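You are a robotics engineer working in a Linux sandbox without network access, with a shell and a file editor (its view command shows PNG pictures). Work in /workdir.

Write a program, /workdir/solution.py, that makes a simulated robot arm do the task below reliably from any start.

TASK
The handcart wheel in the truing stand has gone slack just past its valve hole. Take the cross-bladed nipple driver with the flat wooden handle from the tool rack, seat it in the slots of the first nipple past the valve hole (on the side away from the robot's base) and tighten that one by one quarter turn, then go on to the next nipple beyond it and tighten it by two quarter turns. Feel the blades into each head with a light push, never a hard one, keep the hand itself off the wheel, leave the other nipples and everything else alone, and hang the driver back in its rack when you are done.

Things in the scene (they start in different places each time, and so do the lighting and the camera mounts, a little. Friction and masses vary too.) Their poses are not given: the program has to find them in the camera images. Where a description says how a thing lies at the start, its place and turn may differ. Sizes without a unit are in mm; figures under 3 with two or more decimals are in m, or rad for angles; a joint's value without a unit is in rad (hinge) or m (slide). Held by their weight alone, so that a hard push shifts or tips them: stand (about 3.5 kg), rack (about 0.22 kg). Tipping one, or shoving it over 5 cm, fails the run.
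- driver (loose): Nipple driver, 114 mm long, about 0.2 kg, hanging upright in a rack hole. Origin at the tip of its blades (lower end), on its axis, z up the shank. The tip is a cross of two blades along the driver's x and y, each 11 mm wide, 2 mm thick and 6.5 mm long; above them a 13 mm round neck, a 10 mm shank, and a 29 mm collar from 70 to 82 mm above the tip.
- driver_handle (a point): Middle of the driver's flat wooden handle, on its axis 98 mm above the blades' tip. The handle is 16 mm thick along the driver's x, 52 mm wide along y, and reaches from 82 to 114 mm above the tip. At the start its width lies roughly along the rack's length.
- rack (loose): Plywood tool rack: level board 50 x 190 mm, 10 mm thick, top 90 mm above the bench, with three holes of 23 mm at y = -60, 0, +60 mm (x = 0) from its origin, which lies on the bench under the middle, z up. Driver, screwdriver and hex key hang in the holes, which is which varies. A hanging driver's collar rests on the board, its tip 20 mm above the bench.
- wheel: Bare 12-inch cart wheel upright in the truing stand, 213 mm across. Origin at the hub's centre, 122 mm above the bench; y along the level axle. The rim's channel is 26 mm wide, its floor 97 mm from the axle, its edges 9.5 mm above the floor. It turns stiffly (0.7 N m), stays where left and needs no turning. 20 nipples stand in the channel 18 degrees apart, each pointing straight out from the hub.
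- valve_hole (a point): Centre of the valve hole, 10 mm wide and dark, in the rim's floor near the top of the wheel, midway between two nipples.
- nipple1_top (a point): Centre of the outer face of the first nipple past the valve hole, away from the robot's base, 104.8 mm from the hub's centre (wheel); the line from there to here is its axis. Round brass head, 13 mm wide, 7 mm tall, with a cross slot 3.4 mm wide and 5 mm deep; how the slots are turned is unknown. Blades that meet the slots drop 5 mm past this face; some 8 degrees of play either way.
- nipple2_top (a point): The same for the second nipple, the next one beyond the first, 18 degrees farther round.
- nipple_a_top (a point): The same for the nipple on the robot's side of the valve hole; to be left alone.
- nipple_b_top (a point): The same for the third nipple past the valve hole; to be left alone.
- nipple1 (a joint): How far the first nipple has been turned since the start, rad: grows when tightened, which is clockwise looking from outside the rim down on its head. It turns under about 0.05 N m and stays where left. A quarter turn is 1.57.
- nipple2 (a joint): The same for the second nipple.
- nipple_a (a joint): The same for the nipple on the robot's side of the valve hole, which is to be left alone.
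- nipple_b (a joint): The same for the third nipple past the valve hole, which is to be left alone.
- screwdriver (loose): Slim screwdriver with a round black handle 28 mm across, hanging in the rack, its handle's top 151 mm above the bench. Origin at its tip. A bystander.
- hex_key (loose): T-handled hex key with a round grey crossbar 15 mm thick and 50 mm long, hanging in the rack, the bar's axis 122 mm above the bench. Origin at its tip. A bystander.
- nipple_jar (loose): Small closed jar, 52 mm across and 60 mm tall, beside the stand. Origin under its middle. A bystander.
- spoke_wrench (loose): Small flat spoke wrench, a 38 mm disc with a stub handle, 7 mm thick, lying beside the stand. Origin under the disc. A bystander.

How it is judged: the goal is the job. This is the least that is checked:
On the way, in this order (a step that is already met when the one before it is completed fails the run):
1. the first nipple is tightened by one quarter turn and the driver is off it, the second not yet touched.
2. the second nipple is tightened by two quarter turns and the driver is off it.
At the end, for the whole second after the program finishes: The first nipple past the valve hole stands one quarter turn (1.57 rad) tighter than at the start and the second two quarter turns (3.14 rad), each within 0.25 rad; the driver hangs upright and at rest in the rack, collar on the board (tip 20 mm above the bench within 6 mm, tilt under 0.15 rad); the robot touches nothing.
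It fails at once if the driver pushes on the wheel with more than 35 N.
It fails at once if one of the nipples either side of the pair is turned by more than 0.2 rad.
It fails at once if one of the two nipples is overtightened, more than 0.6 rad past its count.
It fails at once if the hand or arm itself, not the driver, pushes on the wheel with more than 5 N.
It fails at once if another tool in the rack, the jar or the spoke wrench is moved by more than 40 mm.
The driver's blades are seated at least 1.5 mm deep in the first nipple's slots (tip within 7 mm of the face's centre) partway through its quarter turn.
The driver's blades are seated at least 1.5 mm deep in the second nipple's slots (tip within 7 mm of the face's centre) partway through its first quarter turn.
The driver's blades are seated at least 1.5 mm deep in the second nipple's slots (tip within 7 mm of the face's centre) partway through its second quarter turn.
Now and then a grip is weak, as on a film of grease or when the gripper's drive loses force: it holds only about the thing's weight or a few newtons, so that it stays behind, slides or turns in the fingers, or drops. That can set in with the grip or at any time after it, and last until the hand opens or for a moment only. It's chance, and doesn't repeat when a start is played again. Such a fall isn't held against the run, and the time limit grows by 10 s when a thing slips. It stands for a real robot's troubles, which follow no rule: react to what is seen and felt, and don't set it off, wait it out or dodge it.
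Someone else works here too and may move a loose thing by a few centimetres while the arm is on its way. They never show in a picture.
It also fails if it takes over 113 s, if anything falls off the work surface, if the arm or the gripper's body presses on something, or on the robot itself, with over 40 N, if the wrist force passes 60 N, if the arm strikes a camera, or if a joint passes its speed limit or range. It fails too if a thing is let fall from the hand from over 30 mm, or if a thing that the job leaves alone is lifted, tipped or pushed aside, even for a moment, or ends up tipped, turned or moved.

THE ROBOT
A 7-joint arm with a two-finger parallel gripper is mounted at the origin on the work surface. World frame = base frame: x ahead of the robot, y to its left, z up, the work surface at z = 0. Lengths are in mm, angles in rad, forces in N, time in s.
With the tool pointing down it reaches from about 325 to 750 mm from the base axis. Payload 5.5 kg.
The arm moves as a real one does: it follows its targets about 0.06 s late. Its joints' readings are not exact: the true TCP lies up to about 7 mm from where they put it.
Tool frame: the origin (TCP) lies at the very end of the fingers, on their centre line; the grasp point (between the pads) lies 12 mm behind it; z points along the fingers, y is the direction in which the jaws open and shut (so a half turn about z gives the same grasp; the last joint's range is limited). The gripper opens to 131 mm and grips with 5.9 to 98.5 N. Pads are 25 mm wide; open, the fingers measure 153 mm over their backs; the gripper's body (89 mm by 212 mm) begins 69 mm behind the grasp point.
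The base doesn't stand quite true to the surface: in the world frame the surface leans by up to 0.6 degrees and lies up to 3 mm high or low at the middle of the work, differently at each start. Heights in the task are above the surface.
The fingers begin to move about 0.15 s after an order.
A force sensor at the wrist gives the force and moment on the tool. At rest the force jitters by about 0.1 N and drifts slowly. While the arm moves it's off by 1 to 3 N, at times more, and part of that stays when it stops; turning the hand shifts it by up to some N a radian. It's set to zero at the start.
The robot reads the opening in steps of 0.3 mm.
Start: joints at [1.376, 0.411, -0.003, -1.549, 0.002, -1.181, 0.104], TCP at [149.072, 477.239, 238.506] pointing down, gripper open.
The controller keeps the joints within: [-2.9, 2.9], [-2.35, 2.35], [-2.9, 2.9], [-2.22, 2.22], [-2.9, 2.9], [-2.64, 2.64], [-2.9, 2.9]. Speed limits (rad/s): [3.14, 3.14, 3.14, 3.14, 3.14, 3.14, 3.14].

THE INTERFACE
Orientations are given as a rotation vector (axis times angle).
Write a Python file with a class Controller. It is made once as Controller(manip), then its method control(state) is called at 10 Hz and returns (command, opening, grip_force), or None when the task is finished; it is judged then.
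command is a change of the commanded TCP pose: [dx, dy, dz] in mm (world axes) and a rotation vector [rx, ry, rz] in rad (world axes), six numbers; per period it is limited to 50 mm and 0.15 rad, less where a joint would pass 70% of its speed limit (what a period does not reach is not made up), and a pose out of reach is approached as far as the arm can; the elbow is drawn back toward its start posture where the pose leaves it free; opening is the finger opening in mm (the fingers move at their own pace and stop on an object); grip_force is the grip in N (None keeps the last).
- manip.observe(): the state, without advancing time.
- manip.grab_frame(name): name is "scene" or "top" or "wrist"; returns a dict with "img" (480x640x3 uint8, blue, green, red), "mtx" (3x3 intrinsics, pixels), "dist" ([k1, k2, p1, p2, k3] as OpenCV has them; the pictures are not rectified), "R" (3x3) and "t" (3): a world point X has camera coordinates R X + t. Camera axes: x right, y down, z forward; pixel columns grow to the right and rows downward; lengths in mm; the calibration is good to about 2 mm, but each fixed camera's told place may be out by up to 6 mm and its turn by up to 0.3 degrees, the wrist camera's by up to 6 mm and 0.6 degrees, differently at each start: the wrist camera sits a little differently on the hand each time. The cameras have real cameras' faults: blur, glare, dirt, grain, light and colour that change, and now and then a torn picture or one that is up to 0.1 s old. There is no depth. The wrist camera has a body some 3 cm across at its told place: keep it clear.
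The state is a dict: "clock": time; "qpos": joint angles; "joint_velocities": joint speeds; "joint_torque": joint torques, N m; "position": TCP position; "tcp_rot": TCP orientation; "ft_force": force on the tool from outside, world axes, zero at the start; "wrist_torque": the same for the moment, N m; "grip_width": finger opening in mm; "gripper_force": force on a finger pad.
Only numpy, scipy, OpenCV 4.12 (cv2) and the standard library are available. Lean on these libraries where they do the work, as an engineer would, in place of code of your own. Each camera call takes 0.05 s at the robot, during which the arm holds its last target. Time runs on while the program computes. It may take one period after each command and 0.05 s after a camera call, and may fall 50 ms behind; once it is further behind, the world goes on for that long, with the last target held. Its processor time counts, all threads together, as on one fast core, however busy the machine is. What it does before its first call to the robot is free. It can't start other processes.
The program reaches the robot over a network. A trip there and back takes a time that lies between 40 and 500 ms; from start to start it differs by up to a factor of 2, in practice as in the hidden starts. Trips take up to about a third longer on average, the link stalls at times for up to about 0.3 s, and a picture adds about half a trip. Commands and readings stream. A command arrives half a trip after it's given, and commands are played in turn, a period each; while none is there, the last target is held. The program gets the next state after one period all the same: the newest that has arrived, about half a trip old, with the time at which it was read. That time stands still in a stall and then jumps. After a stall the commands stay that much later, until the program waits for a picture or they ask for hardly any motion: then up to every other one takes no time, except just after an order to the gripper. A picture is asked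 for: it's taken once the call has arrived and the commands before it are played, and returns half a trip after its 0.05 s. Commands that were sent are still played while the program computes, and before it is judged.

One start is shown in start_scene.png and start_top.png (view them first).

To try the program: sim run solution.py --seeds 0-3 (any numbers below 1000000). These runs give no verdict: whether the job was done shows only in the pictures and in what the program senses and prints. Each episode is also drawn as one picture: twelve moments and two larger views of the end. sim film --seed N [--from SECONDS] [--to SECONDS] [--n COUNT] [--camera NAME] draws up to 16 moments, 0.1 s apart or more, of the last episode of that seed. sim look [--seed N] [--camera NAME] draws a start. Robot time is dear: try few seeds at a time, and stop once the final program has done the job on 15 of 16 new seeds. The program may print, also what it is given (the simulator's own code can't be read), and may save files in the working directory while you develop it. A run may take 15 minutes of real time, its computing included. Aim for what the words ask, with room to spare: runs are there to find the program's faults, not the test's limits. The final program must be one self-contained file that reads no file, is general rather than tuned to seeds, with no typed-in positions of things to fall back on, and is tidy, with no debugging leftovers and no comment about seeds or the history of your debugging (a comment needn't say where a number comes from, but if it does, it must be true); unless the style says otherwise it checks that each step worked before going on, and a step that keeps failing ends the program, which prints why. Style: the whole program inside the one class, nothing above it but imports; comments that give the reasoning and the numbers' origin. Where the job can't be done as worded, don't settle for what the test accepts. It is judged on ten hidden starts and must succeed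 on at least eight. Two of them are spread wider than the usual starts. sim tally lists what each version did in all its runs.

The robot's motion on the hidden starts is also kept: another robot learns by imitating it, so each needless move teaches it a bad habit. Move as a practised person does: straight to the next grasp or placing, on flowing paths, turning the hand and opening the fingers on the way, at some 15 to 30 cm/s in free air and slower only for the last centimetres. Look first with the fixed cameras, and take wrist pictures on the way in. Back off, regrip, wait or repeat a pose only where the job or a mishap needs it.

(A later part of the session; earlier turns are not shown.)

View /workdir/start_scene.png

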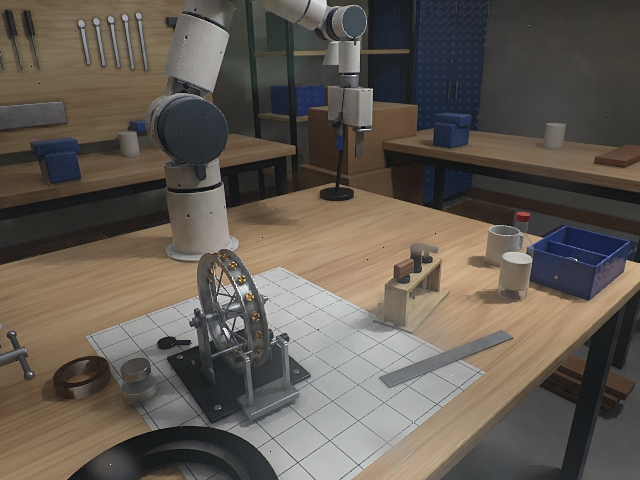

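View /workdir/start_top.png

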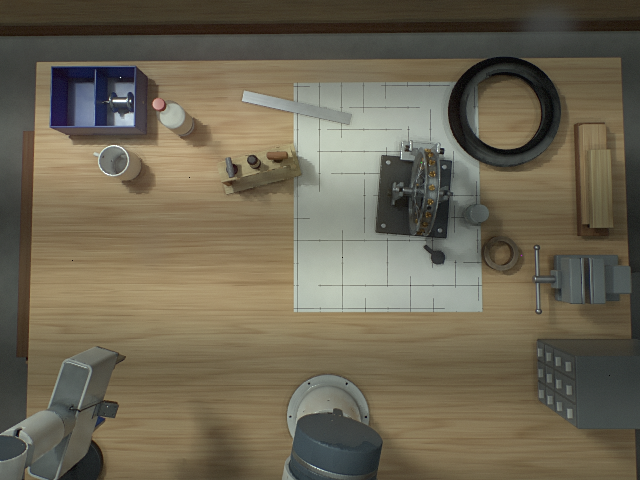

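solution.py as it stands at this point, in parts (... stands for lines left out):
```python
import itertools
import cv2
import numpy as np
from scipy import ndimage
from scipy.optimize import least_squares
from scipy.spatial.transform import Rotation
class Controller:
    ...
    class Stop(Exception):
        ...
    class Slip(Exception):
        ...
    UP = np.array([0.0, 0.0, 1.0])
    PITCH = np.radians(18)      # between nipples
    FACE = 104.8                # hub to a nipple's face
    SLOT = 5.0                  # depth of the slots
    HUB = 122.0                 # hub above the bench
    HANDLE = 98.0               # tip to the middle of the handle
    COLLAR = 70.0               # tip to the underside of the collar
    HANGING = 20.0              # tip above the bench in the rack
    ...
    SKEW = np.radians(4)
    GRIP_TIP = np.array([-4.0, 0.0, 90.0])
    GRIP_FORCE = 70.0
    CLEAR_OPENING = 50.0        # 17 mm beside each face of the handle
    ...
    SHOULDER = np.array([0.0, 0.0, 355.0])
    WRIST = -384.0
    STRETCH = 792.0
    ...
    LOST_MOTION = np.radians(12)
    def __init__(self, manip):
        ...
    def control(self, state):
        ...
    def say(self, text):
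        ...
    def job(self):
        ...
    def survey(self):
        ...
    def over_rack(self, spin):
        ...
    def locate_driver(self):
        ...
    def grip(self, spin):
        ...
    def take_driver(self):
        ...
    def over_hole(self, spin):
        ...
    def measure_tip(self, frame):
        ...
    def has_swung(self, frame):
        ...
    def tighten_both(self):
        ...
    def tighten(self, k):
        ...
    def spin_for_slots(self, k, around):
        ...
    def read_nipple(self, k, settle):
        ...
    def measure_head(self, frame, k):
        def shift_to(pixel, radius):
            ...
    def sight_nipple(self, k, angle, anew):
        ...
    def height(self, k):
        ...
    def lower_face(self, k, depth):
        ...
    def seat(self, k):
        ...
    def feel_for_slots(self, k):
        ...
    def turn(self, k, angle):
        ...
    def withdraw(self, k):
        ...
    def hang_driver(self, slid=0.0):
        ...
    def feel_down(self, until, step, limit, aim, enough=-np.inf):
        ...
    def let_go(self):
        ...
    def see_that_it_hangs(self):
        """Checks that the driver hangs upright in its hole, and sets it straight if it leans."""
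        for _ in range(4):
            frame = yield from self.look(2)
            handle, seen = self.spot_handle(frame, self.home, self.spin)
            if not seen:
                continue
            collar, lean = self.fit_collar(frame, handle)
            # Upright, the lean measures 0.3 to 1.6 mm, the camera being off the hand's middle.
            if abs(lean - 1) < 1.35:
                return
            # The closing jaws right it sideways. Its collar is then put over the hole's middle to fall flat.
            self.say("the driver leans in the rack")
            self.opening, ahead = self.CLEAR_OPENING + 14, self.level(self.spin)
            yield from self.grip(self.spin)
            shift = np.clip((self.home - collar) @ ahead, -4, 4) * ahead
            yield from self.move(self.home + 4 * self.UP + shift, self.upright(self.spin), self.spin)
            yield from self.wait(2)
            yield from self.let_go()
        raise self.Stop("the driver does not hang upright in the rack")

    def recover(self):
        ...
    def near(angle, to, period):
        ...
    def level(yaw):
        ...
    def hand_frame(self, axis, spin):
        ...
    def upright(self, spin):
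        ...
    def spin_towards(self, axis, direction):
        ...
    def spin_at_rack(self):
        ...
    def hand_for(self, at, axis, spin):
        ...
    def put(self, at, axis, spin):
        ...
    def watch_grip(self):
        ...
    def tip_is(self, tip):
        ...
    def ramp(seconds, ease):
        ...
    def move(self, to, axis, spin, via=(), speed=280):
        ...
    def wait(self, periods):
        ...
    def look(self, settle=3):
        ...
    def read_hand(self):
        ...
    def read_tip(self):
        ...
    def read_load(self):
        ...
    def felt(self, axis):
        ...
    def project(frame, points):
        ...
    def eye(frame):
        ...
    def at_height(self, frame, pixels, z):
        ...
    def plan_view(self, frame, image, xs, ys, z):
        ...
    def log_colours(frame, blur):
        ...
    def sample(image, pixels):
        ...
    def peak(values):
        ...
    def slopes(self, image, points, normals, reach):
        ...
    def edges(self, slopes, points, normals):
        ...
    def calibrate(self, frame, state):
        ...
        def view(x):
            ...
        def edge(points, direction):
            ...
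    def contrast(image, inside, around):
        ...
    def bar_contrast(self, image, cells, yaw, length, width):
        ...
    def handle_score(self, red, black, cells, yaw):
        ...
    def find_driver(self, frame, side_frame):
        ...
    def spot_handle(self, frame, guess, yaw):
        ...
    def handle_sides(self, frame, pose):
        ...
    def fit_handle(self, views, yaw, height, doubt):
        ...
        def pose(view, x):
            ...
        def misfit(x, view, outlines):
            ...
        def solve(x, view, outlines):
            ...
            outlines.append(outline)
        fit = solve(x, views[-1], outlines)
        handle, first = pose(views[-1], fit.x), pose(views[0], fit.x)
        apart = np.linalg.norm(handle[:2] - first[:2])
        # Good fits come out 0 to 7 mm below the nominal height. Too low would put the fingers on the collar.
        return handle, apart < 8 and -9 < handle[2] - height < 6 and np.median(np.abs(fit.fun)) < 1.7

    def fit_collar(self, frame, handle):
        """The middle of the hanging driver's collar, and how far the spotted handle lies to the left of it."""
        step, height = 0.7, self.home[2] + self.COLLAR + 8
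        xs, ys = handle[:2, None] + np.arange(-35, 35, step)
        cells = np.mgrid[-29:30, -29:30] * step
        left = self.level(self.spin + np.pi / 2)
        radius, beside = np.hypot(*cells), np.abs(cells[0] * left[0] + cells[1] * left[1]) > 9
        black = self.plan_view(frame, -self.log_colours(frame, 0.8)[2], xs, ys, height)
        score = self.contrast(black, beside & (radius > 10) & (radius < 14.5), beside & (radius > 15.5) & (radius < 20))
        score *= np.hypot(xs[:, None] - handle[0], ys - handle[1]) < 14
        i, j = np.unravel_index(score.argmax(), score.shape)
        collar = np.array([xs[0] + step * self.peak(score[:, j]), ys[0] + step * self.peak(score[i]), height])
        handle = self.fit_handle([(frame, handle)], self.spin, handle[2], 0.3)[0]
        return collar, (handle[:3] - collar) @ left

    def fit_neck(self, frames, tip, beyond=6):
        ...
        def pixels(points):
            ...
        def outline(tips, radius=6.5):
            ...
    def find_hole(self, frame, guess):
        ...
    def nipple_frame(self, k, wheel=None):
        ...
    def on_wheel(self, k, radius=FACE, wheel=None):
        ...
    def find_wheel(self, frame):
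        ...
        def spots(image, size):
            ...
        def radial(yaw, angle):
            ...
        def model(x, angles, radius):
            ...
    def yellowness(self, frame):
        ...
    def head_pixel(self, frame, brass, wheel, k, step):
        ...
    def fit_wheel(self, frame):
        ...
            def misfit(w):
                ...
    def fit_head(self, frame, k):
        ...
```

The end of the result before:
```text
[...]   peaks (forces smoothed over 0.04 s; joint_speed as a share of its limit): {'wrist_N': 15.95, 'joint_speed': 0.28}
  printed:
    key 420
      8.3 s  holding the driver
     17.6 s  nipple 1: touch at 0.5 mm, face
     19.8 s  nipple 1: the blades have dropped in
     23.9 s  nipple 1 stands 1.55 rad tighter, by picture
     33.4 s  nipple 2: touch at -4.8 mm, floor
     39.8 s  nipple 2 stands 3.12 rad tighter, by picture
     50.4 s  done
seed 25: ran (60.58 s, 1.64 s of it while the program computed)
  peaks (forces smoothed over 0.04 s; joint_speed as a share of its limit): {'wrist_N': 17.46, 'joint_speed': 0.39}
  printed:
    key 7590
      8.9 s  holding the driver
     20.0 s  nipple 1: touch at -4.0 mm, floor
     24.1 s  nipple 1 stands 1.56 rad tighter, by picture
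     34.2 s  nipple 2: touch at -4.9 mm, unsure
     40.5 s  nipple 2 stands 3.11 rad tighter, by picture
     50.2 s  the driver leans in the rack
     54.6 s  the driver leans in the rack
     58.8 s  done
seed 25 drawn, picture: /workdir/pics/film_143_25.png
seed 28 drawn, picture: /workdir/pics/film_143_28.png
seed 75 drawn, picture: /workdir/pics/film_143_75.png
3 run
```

```bash
cd /workdir && cat pv.py show.py; python3 - <<'E'
import pickle
log,pics=pickle.load(open('d/r_7590.pkl','rb'))
for n,p in enumerate(pics): print(n,p['name'],p['i'],p['where'],p.get('tip'),p.get('home'))
E
python3 show.py 7590 44 52 2
```

```bash
cd /workdir && sim film --seed 25 --from 46.5 --to 59 --n 16 --camera wrist
```

```text
import pickle,sys,numpy as np,cv2
from solution import Controller as C
np.set_printoptions(precision=2,suppress=True,linewidth=200)
c=C(None); c.state={'clock':0}
key=sys.argv[1]
log,pics=pickle.load(open('d/r_%s.pkl'%key,'rb'))
ims=[]
for n,p in enumerate(pics):
    if 'tip' not in p: continue
    if len(sys.argv)>2 and str(n) not in sys.argv[2].split(','): continue
    print(n,p['where'],'%.1f'%log[p['i']-1]['clock'],p['tip'],p['wheel'],p['home'])
    im=p['img'].copy(); S=2
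    x0,y0,w,h=220,120,200,200
    im=cv2.resize(im[y0:y0+h,x0:x0+w],None,fx=S,fy=S,interpolation=cv2.INTER_CUBIC)
    def dot(P,col):
        for q in c.project(p,np.array(P).reshape(-1,3)): cv2.circle(im,(int((q[0]-x0+.5)*S),int((q[1]-y0+.5)*S)),1,col,-1)
    a=np.linspace(0,2*np.pi,16,endpoint=False); ring=np.c_[np.cos(a),np.sin(a),0*a]
    l=log[min(p['i'],len(log)-1)]
    dot((l['tip']+(6.4*ring-[0,0,6.5])@__import__('scipy.spatial.transform').spatial.transform.Rotation.from_euler('y',c.SKEW).as_matrix().T)@p['hand'].T+p['tcp'],(0,255,0))
    for k in (0,1): dot(c.on_wheel(k,wheel=p['wheel'])+6.5*ring@c.nipple_frame(k,p['wheel']).T,(255,0,255))
    dot(l.get('home',p['home'])+[0,0,70]+11.5*ring,(255,255,0))
    cv2.putText(im,'%d %s'%(n,p['where'][:22]),(5,20),0,.6,(0,0,255),2); ims.append(im)
while len(ims)%4: ims.append(ims[0]*0)
cv2.imwrite('z2.png',np.vstack([np.hstack(ims[i:i+4]) for i in range(0,len(ims),4)]))
import pickle,sys,numpy as np
from scipy.spatial.transform import Rotation as Ro
np.set_printoptions(precision=1,suppress=True,linewidth=220,floatmode='fixed',sign=' ')
log,pics=pickle.load(open('d/r_%s.pkl'%sys.argv[1],'rb'))
for i,l in enumerate(log):
    if float(sys.argv[2])<=l['clock']<=float(sys.argv[3]) and i%int(sys.argv[4])==0:
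        print(i,'%.1f'%l['clock'],l['tag'],'cmd',l['tcp']+l['hand']@l['tip'],'act',l['position']+Ro.from_rotvec(l['tcp_rot']).apply(l['tip']),'F',l['ft_force'],'%.1f %.0f'%(l['grip_width'],l['gripper_force']),l['qpos'][[2,3,6]])
0 top 0 start None None
1 scene 0 start None None
2 wrist 0 start None None
3 wrist 28 take_driver/locate_driver/look/look/wait [-4.  0. 90.] [595.   97.5  20. ]
4 wrist 38 take_driver/locate_driver/look/look/wait [-4.  0. 90.] [598.5  96.5  20. ]
5 wrist 70 take_driver/look/look/wait [-5.44785015 -0.         89.90533307] [598.82300278  95.43559259  12.71631844]
6 wrist 88 look/look/wait [-6.31204445 -1.13020061 89.90533307] [598.82300278  95.43559259  12.71631844]
7 wrist 99 tighten/sight_nipple/read_nipple/look/look/wait [-6.31204445 -1.13020061 89.90533307] [598.82300278  95.43559259  12.71631844]
8 wrist 211 tighten/read_nipple/look/look/wait [-6.2551605  -1.06556998 89.90533307] [598.82300278  95.43559259  12.71631844]
9 wrist 238 tighten/sight_nipple/read_nipple/look/look/wait [-6.1740396  -1.10898977 89.90533307] [598.82300278  95.43559259  12.71631844]
10 wrist 367 tighten/read_nipple/look/look/wait [-6.14899323 -1.06384702 89.90533307] [598.82300278  95.43559259  12.71631844]
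11 wrist 384 hang_driver/look/look/wait [-6.02923964 -1.0773612  89.90533307] [598.82300278  95.43559259  12.71631844]
12 wrist 454 hang_driver/see_that_it_hangs/look/look/wait [-4.  0. 90.] [601.62300278  94.73559259  12.71631844]
13 wrist 493 hang_driver/see_that_it_hangs/look/look/wait [-4.  0. 90.] [601.62300278  94.73559259  12.71631844]
14 wrist 530 hang_driver/see_that_it_hangs/look/look/wait [-4.  0. 90.] [601.62300278  94.73559259  12.71631844]
392 44.0 hang_driver/move cmd [ 601.6   94.7   92.8] act [ 599.8   94.6  116.3] F [-0.3  0.1 -2.3] 15.7 70 [ 0.2 -1.2  1.4]
394 44.2 hang_driver/feel_down cmd [ 601.8   95.1   90.9] act [ 599.9   91.7   96.2] F [ 0.3  0.2 -1.4] 15.7 70 [ 0.2 -1.3  1.4]
396 44.5 hang_driver/feel_down cmd [ 602.2   95.7   89.3] act [ 600.2   92.5   90.5] F [ 0.1  0.2 -1.0] 15.7 70 [ 0.2 -1.3  1.4]
398 44.6 hang_driver/feel_down cmd [ 602.4   96.1   87.7] act [ 600.6   93.6   89.4] F [-0.1  0.5 -1.1] 15.7 70 [ 0.2 -1.3  1.4]
400 44.8 hang_driver/feel_down cmd [ 602.7   96.2   86.1] act [ 600.7   94.3   87.6] F [ 0.2  0.1 -1.0] 15.7 70 [ 0.2 -1.3  1.4]
402 45.0 hang_driver/feel_down cmd [ 602.8   96.2   84.5] act [ 601.1   94.6   85.9] F [ 0.1  0.1 -0.7] 15.7 70 [ 0.2 -1.3  1.4]
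404 45.2 hang_driver/feel_down cmd [ 602.9   96.3   82.9] act [ 601.5   94.7   84.5] F [ 0.2  0.3 -1.1] 15.7 70 [ 0.2 -1.3  1.4]
406 45.5 hang_driver/feel_down cmd [ 602.9   96.3   81.3] act [ 601.3   94.7   82.6] F [ 0.2  0.4 -1.0] 15.7 70 [ 0.2 -1.3  1.4]
408 45.7 hang_driver/feel_down cmd [ 603.0   96.3   79.7] act [ 601.4   94.7   80.9] F [ 0.4  0.5 -1.5] 15.7 70 [ 0.2 -1.3  1.4]
410 45.9 hang_driver/feel_down cmd [ 603.1   96.3   78.1] act [ 601.4   94.7   79.4] F [ 0.1  0.2 -1.4] 15.7 70 [ 0.2 -1.3  1.4]
412 46.0 hang_driver/feel_down cmd [ 603.1   96.3   76.5] act [ 601.5   94.7   77.8] F [ 0.2  0.5 -0.9] 15.7 70 [ 0.2 -1.3  1.4]
414 46.3 hang_driver/feel_down cmd [ 603.1   96.3   74.9] act [ 601.5   94.7   76.1] F [ 0.3  0.1 -1.0] 15.7 70 [ 0.2 -1.3  1.4]
416 46.4 hang_driver/feel_down cmd [ 603.2   96.3   73.3] act [ 601.5   94.7   75.3] F [ 0.2  0.1 -0.8] 15.7 70 [ 0.2 -1.3  1.4]
418 46.6 hang_driver/feel_down cmd [ 603.2   96.3   71.7] act [ 601.5   94.7   73.3] F [-0.0  0.6 -1.0] 15.7 70 [ 0.2 -1.3  1.4]
420 46.9 hang_driver/feel_down cmd [ 603.2   96.3   70.1] act [ 601.6   94.7   71.6] F [ 0.2  0.1 -1.3] 15.7 70 [ 0.2 -1.3  1.4]
422 47.0 hang_driver/move cmd [ 603.2   96.3   61.7] act [ 601.6   94.7   70.1] F [-0.0  0.1 -1.2] 15.7 70 [ 0.2 -1.3  1.4]
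424 47.3 hang_driver/move cmd [ 603.2   96.3   38.0] act [ 601.8   94.7   68.2] F [ 0.2  0.5 -0.7] 15.7 70 [ 0.2 -1.3  1.4]
426 47.5 hang_driver/move cmd [ 603.2   96.3   20.7] act [ 602.5   94.8   57.0] F [ 0.9  0.3 -0.0] 15.7 70 [ 0.2 -1.3  1.4]
428 47.7 hang_driver/feel_down cmd [ 603.2   96.3   18.4] act [ 600.6   94.8   31.1] F [ 0.3  1.0 -2.0] 15.7 70 [ 0.2 -1.3  1.4]
430 47.8 hang_driver/feel_down cmd [ 603.5   96.3   17.8] act [ 600.5   94.8   18.0] F [ 1.0  0.1 -2.2] 15.7 70 [ 0.2 -1.3  1.4]
432 48.0 hang_driver/feel_down cmd [ 603.5   96.3   17.2] act [ 601.6   94.6   16.9] F [ 0.2 -0.1 -1.1] 15.7 70 [ 0.2 -1.3  1.4]
434 48.2 hang_driver/feel_down cmd [ 603.4   96.3   16.6] act [ 601.9   94.5   16.8] F [ 0.4  0.4 -0.9] 15.7 70 [ 0.2 -1.3  1.4]
436 48.5 hang_driver/feel_down cmd [ 603.4   96.3   16.0] act [ 601.6   94.7   15.7] F [ 0.2  0.3 -1.2] 15.7 70 [ 0.2 -1.3  1.4]
438 48.6 hang_driver/let_go/wait cmd [ 603.4   96.3   16.0] act [ 601.8   94.8   15.2] F [ 0.3  0.4 -1.0] 15.7 70 [ 0.2 -1.3  1.4]
440 48.9 hang_driver/let_go/wait cmd [ 603.4   96.3   16.0] act [ 601.9   94.8   14.6] F [ 0.3  0.5 -1.1] 15.7 70 [ 0.2 -1.3  1.4]
442 49.0 hang_driver/let_go/move cmd [ 603.5   93.9   17.0] act [ 602.0   92.3   14.5] F [ 0.0  0.4  0.9] 35.6 0 [ 0.2 -1.3  1.4]
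444 49.2 hang_driver/let_go/move cmd [ 603.2   94.3   29.3] act [ 601.8   92.3   14.5] F [ 0.1  0.2  0.6] 49.8 0 [ 0.2 -1.3  1.4]
446 49.5 hang_driver/let_go/move cmd [ 601.2   98.1   56.0] act [ 601.2   92.4   14.5] F [ 0.8  0.2  0.3] 50.1 0 [ 0.2 -1.3  1.4]
448 49.6 hang_driver/let_go/move cmd [ 596.6  106.6   81.2] act [ 598.5   91.0   27.1] F [ 0.6  0.0  0.6] 50.1 0 [ 0.2 -1.3  1.4]
450 49.9 hang_driver/let_go/move cmd [ 593.5  112.3   91.7] act [ 599.3   94.1   59.3] F [ 2.0  0.7  0.3] 50.1 0 [ 0.2 -1.3  1.4]
452 50.0 hang_driver/see_that_it_hangs/look/look/wait cmd [ 593.2  112.9   92.7] act [ 595.0  106.2   83.4] F [ 0.4 -0.2  0.4] 50.1 0 [ 0.2 -1.3  1.4]
454 50.2 hang_driver/see_that_it_hangs/grip/move cmd [ 591.8  110.5   90.2] act [ 591.8  111.2   91.0] F [ 0.3  0.5  0.7] 50.1 0 [ 0.2 -1.3  1.4]
456 50.9 hang_driver/see_that_it_hangs/grip/move cmd [ 594.3  106.5   81.0] act [ 591.7  111.3   91.4] F [ 0.2  0.3  0.3] 50.1 0 [ 0.2 -1.3  1.4]
458 51.1 hang_driver/see_that_it_hangs/grip/move cmd [ 598.4   99.9   59.8] act [ 593.5  111.8   91.3] F [ 0.5  1.1  0.8] 60.8 0 [ 0.2 -1.3  1.4]
460 51.3 hang_driver/see_that_it_hangs/grip/move cmd [ 601.0   95.7   34.1] act [ 598.7  108.4   75.2] F [ 0.4  0.4  0.8] 63.8 0 [ 0.2 -1.3  1.4]
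462 51.4 hang_driver/see_that_it_hangs/grip/move cmd [ 601.6   94.8   17.2] act [ 598.9  106.1   63.4] F [ 1.9  1.3  0.2] 64.1 0 [ 0.2 -1.3  1.4]
464 51.7 hang_driver/see_that_it_hangs/grip/move cmd [ 601.6   94.7   12.7] act [ 599.3   96.8   30.6] F [-1.5  0.2 -0.0] 64.1 0 [ 0.2 -1.3  1.4]
466 51.9 hang_driver/see_that_it_hangs/grip/wait cmd [ 601.6   94.7   12.7] act [ 601.0   95.2   17.0] F [ 0.2 -0.3  0.2] 64.1 0 [ 0.2 -1.3  1.4]
```

```text
picture: /workdir/pics/part_7_25.png
```

View /workdir/pics/part_7_25.png

```bash
cd /workdir && python3 - <<'E'
import pickle,cv2,numpy as np
log,pics=pickle.load(open('d/r_7590.pkl','rb'))
ims=[cv2.resize(pics[n]['img'][90:330,200:440],None,fx=2,fy=2,interpolation=cv2.INTER_CUBIC) for n in (4,5,11,12,13,14)]
cv2.imwrite('z2.png',np.vstack([np.hstack(ims[:3]),np.hstack(ims[3:])]))
E
```

View /workdir/z2.png

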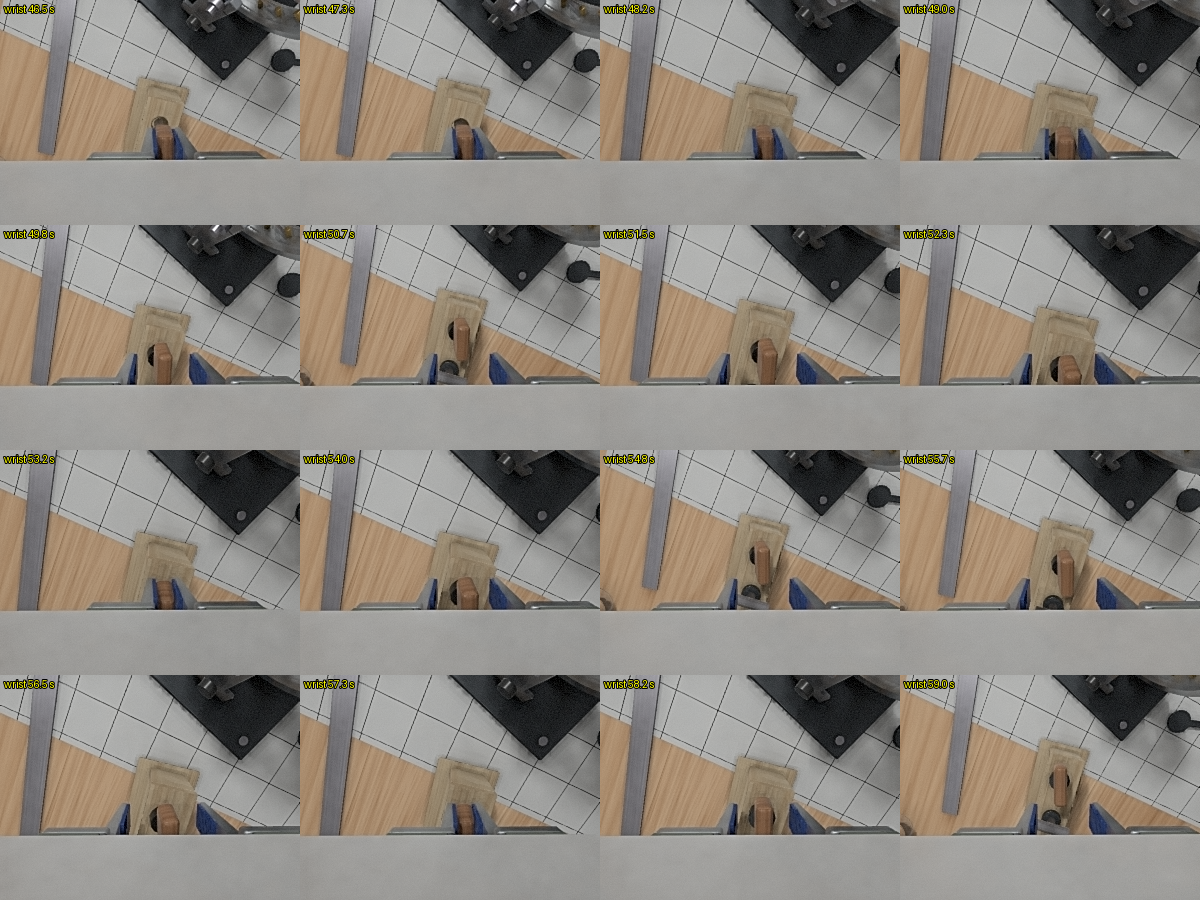

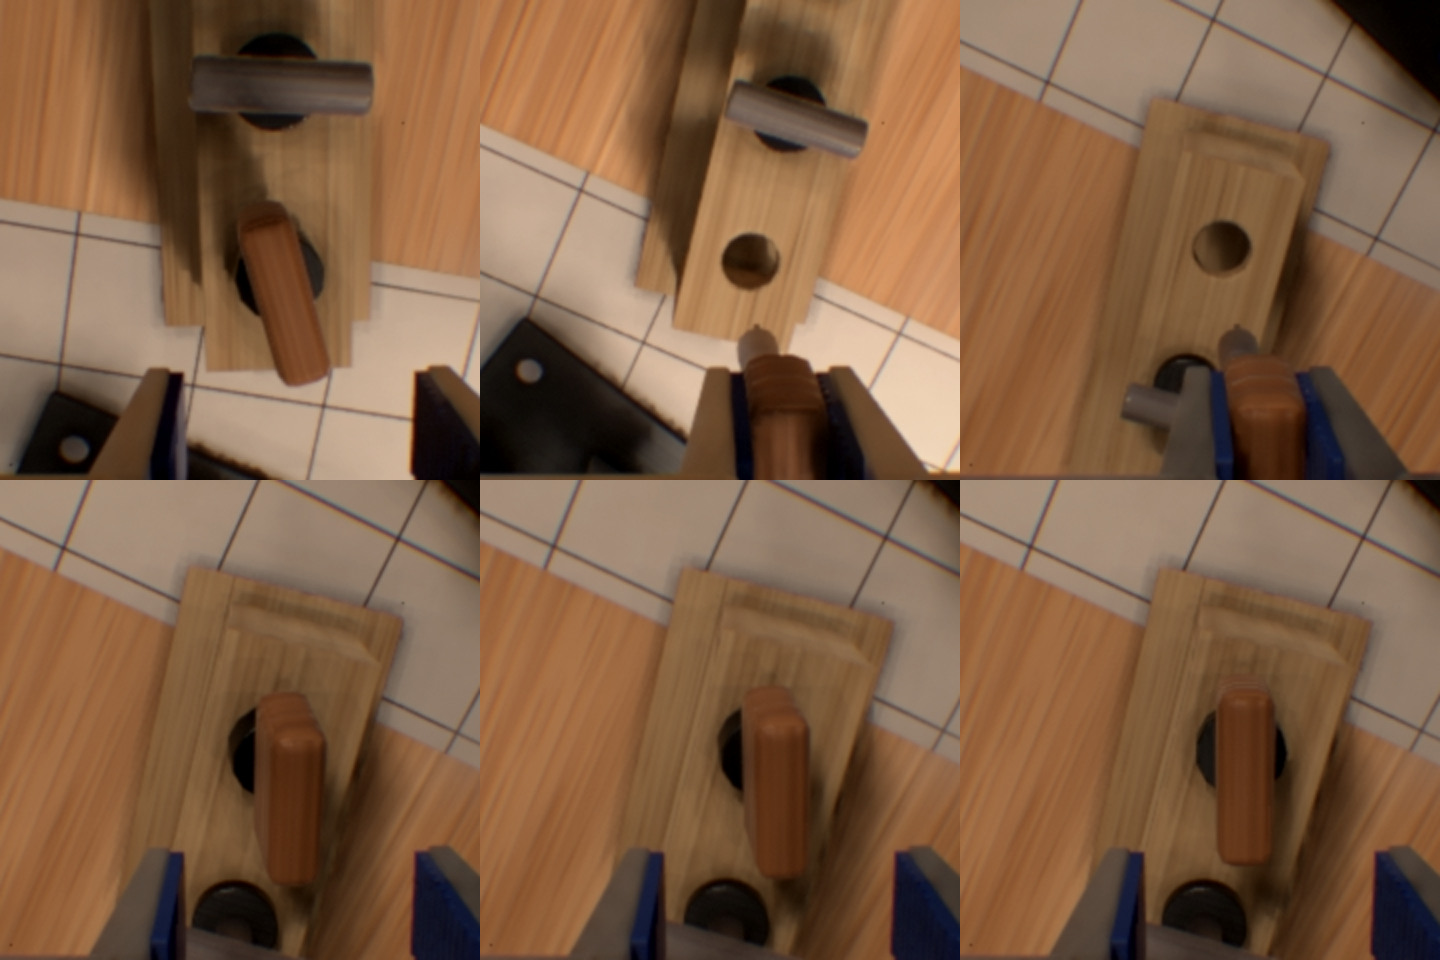

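```bash
cd /workdir && cat > t20.py <<'E'
import pickle,glob,os,numpy as np
from solution import Controller as C
np.set_printoptions(precision=1,suppress=True,linewidth=200)
for f in sorted(glob.glob('d/r_*.pkl'),key=os.path.getmtime):
    log,pics=pickle.load(open(f,'rb'))
    P=[p for p in pics if 'tip' in p]
    h=[i for i,p in enumerate(P) if p['where'].startswith('hang_driver/look')]
    t=[i for i,p in enumerate(P) if p['where'].startswith('take_driver/look')]
    if not h or not t or h[-1]+1>=len(P): continue
    ph,pt,pe=P[h[-1]],P[t[-1]],P[h[-1]+1]
    c=C(None); c.state={'clock':0}
    hole,ok=c.find_hole(ph,pt['home']+[0,0,70])
    x=ph['hand'][:,0]; spin=np.arctan2(x[1],x[0]); left=c.level(spin+np.pi/2); ah=c.level(spin)
    c.home=pe['home']; c.spin=spin
    hd,seen=c.spot_handle(pe,c.home,spin); col,lean=c.fit_collar(pe,hd)
    same=x@pt['hand'][:,0]>0
    print(f,'same' if same else 'opp ','tipleft %5.1f'%-ph['tip'][1],'| hole-handle L %5.1f A %5.1f'%((hole-pt['home'])@left,(hole-pt['home'])@ah),'| col-hole L %5.1f A %5.1f'%((col-hole)@left,(col-hole)@ah),'lean %5.1f'%lean,'z %.1f'%pt['home'][2], 'tipx %.1f'%ph['tip'][0], ph['mount'][1])
E
python3 t20.py
```

```text
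d/r_8044.pkl same tipleft   0.1 | hole-handle L   0.8 A   4.4 | col-hole L  -1.5 A  -0.3 lean   1.5 z 16.9 tipx -1.1 [  61.1  -18.5 -182.4]
d/r_2359.pkl opp  tipleft   0.2 | hole-handle L   0.6 A   0.8 | col-hole L  -0.8 A  -1.0 lean   1.5 z 16.1 tipx -4.2 [  66.   -18.6 -175.6]
d/r_2641.pkl opp  tipleft   0.4 | hole-handle L   0.0 A  -0.0 | col-hole L   0.3 A   0.2 lean   0.6 z 16.5 tipx -3.2 [  67.9  -12.8 -179.2]
d/r_543.pkl opp  tipleft  -0.3 | hole-handle L  -0.6 A  -5.7 | col-hole L   1.2 A   0.6 lean   1.1 z 17.1 tipx 0.7 [  62.1  -16.3 -176.1]
d/r_3343.pkl same tipleft   0.4 | hole-handle L   0.8 A   3.5 | col-hole L  -1.4 A  -5.2 lean   1.0 z 18.1 tipx -1.2 [  69.   -18.  -176.2]
d/r_4926.pkl opp  tipleft   0.0 | hole-handle L   0.3 A  -1.4 | col-hole L   0.8 A  -0.1 lean   1.0 z 14.7 tipx -5.6 [  65.5  -17.  -177.8]
d/r_437.pkl opp  tipleft   0.1 | hole-handle L  -1.0 A   2.6 | col-hole L  -0.8 A   1.0 lean   1.2 z 18.6 tipx -8.6 [  68.8  -16.2 -177.1]
d/r_7553.pkl opp  tipleft   0.1 | hole-handle L   0.8 A   3.5 | col-hole L   0.1 A  -0.3 lean   0.6 z 17.4 tipx -4.6 [  66.7  -14.  -180.2]
d/r_2805.pkl same tipleft   0.6 | hole-handle L  -0.3 A   2.2 | col-hole L  -2.3 A  -0.8 lean   1.0 z 16.4 tipx -4.0 [  63.6  -17.6 -178.4]
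d/r_6842.pkl same tipleft   0.2 | hole-handle L  -1.8 A  -0.9 | col-hole L  -1.8 A   0.6 lean   0.8 z 17.5 tipx -5.9 [  67.2  -17.9 -174.9]
d/r_6391.pkl same tipleft   0.3 | hole-handle L  -1.2 A   2.7 | col-hole L  -1.9 A  -0.1 lean   0.6 z 14.9 tipx -2.8 [  67.3  -17.8 -182.1]
d/r_9352.pkl opp  tipleft   0.1 | hole-handle L   2.0 A  -0.9 | col-hole L  -1.0 A  -1.6 lean   1.2 z 18.1 tipx -2.7 [  63.4  -19.5 -179.9]
d/r_7864.pkl opp  tipleft   0.1 | hole-handle L  -0.9 A  -1.3 | col-hole L  -0.2 A   1.6 lean   1.4 z 17.9 tipx -3.4 [  62.3  -17.8 -183.3]
d/r_420.pkl opp  tipleft  -0.1 | hole-handle L   0.5 A   4.1 | col-hole L  -0.0 A   0.6 lean   0.9 z 19.3 tipx -6.3 [  62.2  -14.6 -182.4]
d/r_5446.pkl opp  tipleft   0.4 | hole-handle L   1.1 A   5.4 | col-hole L   0.1 A   1.2 lean   0.3 z 13.3 tipx -9.2 [  69.5  -14.6 -181.5]
d/r_7590.pkl opp  tipleft   1.1 | hole-handle L   2.2 A   1.8 | col-hole L  -2.3 A  -0.1 lean  -0.8 z 12.7 tipx -6.0 [  68.   -12.9 -179.8]
```

```bash
cd /workdir && cat > t21.py <<'E'
import pickle,glob,os,numpy as np,cv2
from solution import Controller as C
ims=[]
for f in sorted(glob.glob('d/r_*.pkl'),key=os.path.getmtime):
    log,pics=pickle.load(open(f,'rb'))
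    P=[p for p in pics if 'tip' in p]
    for i,pe in enumerate(P):
        if not (pe['where'].startswith('hang_driver/') and not pe['where'].startswith('hang_driver/look')) and 'hangs' not in pe['where']: continue
        c=C(None); c.state={'clock':0}
        x=pe['hand'][:,0]; spin=np.arctan2(x[1],x[0]); left=c.level(spin+np.pi/2); ah=c.level(spin)
        c.home=pe['home']; c.spin=spin
        hd,seen=c.spot_handle(pe,c.home,spin); col,lean=c.fit_collar(pe,hd)
        print(f,i,pe['where'][:30],'lean %5.1f  ahead %5.1f | handle-home L %5.1f A %5.1f'%(lean,(hd[:3]-col)@ah,(hd[:3]-c.home)@left,(hd[:3]-c.home)@ah))
        u,v=c.project(pe,col).astype(int)
        im=cv2.resize(pe['img'][v-45:v+55,u-45:u+45],None,fx=2.4,fy=2.4,interpolation=cv2.INTER_CUBIC)
        cv2.putText(im,'%s %.1f %.1f'%(f[4:-4],lean,(hd[:3]-col)@ah),(3,15),0,.5,(0,255,255),1); ims.append(im)
while len(ims)%7: ims.append(ims[0]*0)
cv2.imwrite('z2.png',np.vstack([np.hstack(ims[i:i+7]) for i in range(0,len(ims),7)]))
E
python3 t21.py
```

View /workdir/z2.png

```text
d/r_8044.pkl 9 hang_driver/set_down/let_go/lo lean   1.5  ahead  -3.0 | handle-home L  -2.3 A  -3.3
d/r_2359.pkl 9 hang_driver/set_down/let_go/lo lean   1.5  ahead   0.4 | handle-home L  -1.0 A  -0.6
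d/r_2641.pkl 9 hang_driver/set_down/let_go/lo lean   0.5  ahead   2.1 | handle-home L   2.2 A   2.4
d/r_543.pkl 11 hang_driver/set_down/let_go/lo lean   1.2  ahead   0.8 | handle-home L   3.3 A   1.5
d/r_3343.pkl 10 hang_driver/set_down/let_go/lo lean   1.0  ahead  -0.2 | handle-home L  -1.4 A  -5.4
d/r_4926.pkl 9 hang_driver/let_go/look/look/w lean   1.0  ahead   1.5 | handle-home L   1.7 A   1.4
d/r_437.pkl 9 hang_driver/let_go/look/look/w lean   1.2  ahead  -1.3 | handle-home L   0.6 A  -0.3
d/r_7553.pkl 9 hang_driver/let_go/look/look/w lean   0.6  ahead  -0.2 | handle-home L   0.5 A  -0.5
d/r_2805.pkl 9 hang_driver/let_go/look/look/w lean   1.0  ahead   1.4 | handle-home L  -0.4 A   0.6
d/r_6842.pkl 9 hang_driver/let_go/look/look/w lean   0.8  ahead   2.0 | handle-home L  -1.3 A   2.5
d/r_6391.pkl 9 hang_driver/let_go/look/look/w lean   0.6  ahead  -0.6 | handle-home L  -0.8 A  -0.8
d/r_9352.pkl 14 hang_driver/let_go/look/look/w lean   1.2  ahead   0.5 | handle-home L   0.9 A  -1.1
d/r_7864.pkl 9 hang_driver/let_go/look/look/w lean   1.4  ahead  -1.2 | handle-home L  -1.3 A   0.5
d/r_420.pkl 9 hang_driver/see_that_it_hangs/ lean   0.9  ahead  -0.8 | handle-home L   0.7 A  -0.3
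d/r_5446.pkl 9 hang_driver/see_that_it_hangs/ lean   0.3  ahead   1.9 | handle-home L   0.6 A   3.2
d/r_7590.pkl 9 hang_driver/see_that_it_hangs/ lean  -0.9  ahead  -5.4 | handle-home L  -3.5 A  -5.5
d/r_7590.pkl 10 hang_driver/see_that_it_hangs/ lean  -0.8  ahead  -3.6 | handle-home L  -2.8 A  -3.5
d/r_7590.pkl 11 hang_driver/see_that_it_hangs/ lean   0.7  ahead  -3.3 | handle-home L  -1.4 A  -2.9
```

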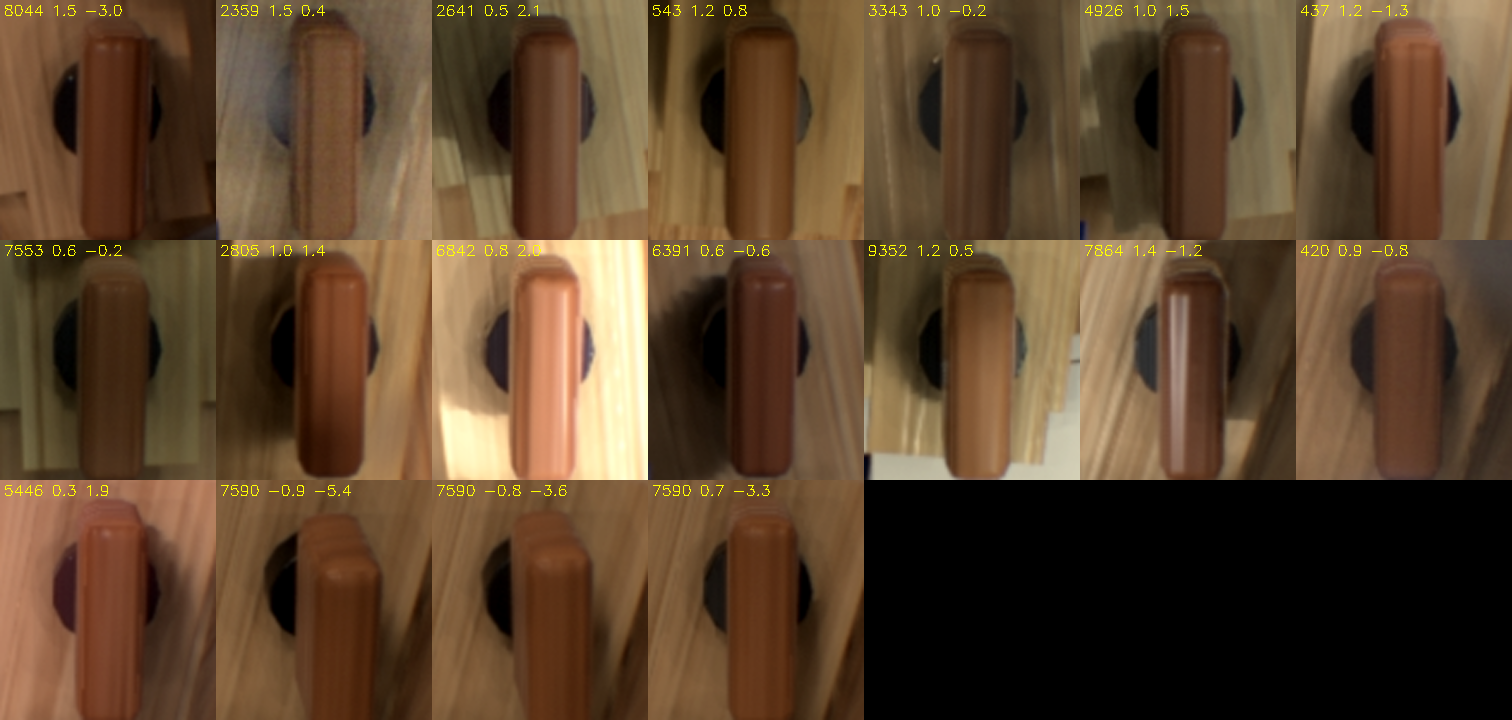

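```bash
cd /workdir && cp solution.py v5.py && cat > edit19.py <<'E'
s=open('solution.py').read()
def rep(a,b):
    global s
    assert s.count(a)==1,a
    s=s.replace(a,b)
i=s.index("            collar, lean = self.fit_collar(frame, handle)"); j=s.index("            yield from self.wait(2)\n            yield from self.let_go()")
s=s[:i]+'''            # Upright drivers measure -3.3 to 2.1 mm ahead and, the camera being off the hand's middle,
            # 0.3 to 1.6 mm to the left. This is the lean in units of a little more than that scatter.
            lean = (self.measure_lean(frame, handle) - [-0.5, 0.9]) / [4.5, 1.2]
            if np.linalg.norm(lean) < 1:
                return
            # The collar overlaps the hole by 3 mm. Set down that far off, it tips toward the hole's
            # middle. So the closing jaws right the driver, and it is set down 3 mm that way.
            self.say("the driver leans in the rack")
            self.opening = self.CLEAR_OPENING + 14
            yield from self.grip(self.spin)
            lifted = self.home + 4 * self.UP
            self.home = self.home + 3 * self.level(self.spin + np.arctan2(lean[1], lean[0]))
            yield from self.move(self.home + 4 * self.UP, self.upright(self.spin), self.spin, via=[lifted])
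'''+s[j:]
rep('''    def fit_collar(self, frame, handle):
        """The middle of the hanging driver's collar, and how far the spotted handle lies to the left of it."""''',
'''    def measure_lean(self, frame, handle):
        """How far the spotted handle lies ahead of the hanging driver's collar, and to the left of it."""''')
rep("        return collar, (handle[:3] - collar) @ left","        return np.array([self.level(self.spin), left]) @ (handle[:3] - collar)")
open('solution.py','w').write(s)
E
python3 edit19.py && cat > t22.py <<'E'
import pickle,glob,os,numpy as np
from solution import Controller as C
out=[]
for f in sorted(glob.glob('d/r_*.pkl'),key=os.path.getmtime):
    log,pics=pickle.load(open(f,'rb'))
    P=[p for p in pics if 'tip' in p]
    for i,pe in enumerate(P):
        end=(pe['where'].startswith('hang_driver/') and not pe['where'].startswith('hang_driver/look')) or 'hangs' in pe['where']
        if not end: continue
        c=C(None); c.state={'clock':0}
        x=pe['hand'][:,0]; spin=np.arctan2(x[1],x[0]); c.home=pe['home']; c.spin=spin
        hd,seen=c.spot_handle(pe,c.home,spin); l=c.measure_lean(pe,hd)
        out.append(round(float(np.linalg.norm((l-[-.5,.9])/[4.5,1.2])),2))
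print(out)
E
python3 t22.py; awk 'length>120' solution.py; python3 mkdev.py; sim run dev.py --seeds 25
```

```text
[0.75, 0.54, 0.66, 0.37, 0.14, 0.44, 0.32, 0.24, 0.42, 0.55, 0.25, 0.3, 0.46, 0.08, 0.72, 1.83, 1.59, 0.64]
seed 25: ran (56.43 s, 1.48 s of it while the program computed)
  peaks (forces smoothed over 0.04 s; joint_speed as a share of its limit): {'wrist_N': 17.4, 'joint_speed': 0.39}
  printed:
    key 7590
      9.0 s  holding the driver
     20.0 s  nipple 1: touch at -3.9 mm, floor
     24.1 s  nipple 1 stands 1.55 rad tighter, by picture
     34.4 s  nipple 2: touch at -4.9 mm, unsure
     40.7 s  nipple 2 stands 3.12 rad tighter, by picture
     50.3 s  the driver leans in the rack
     54.6 s  done
seed 25 drawn, picture: /workdir/pics/film_144_25.png
1 run
```

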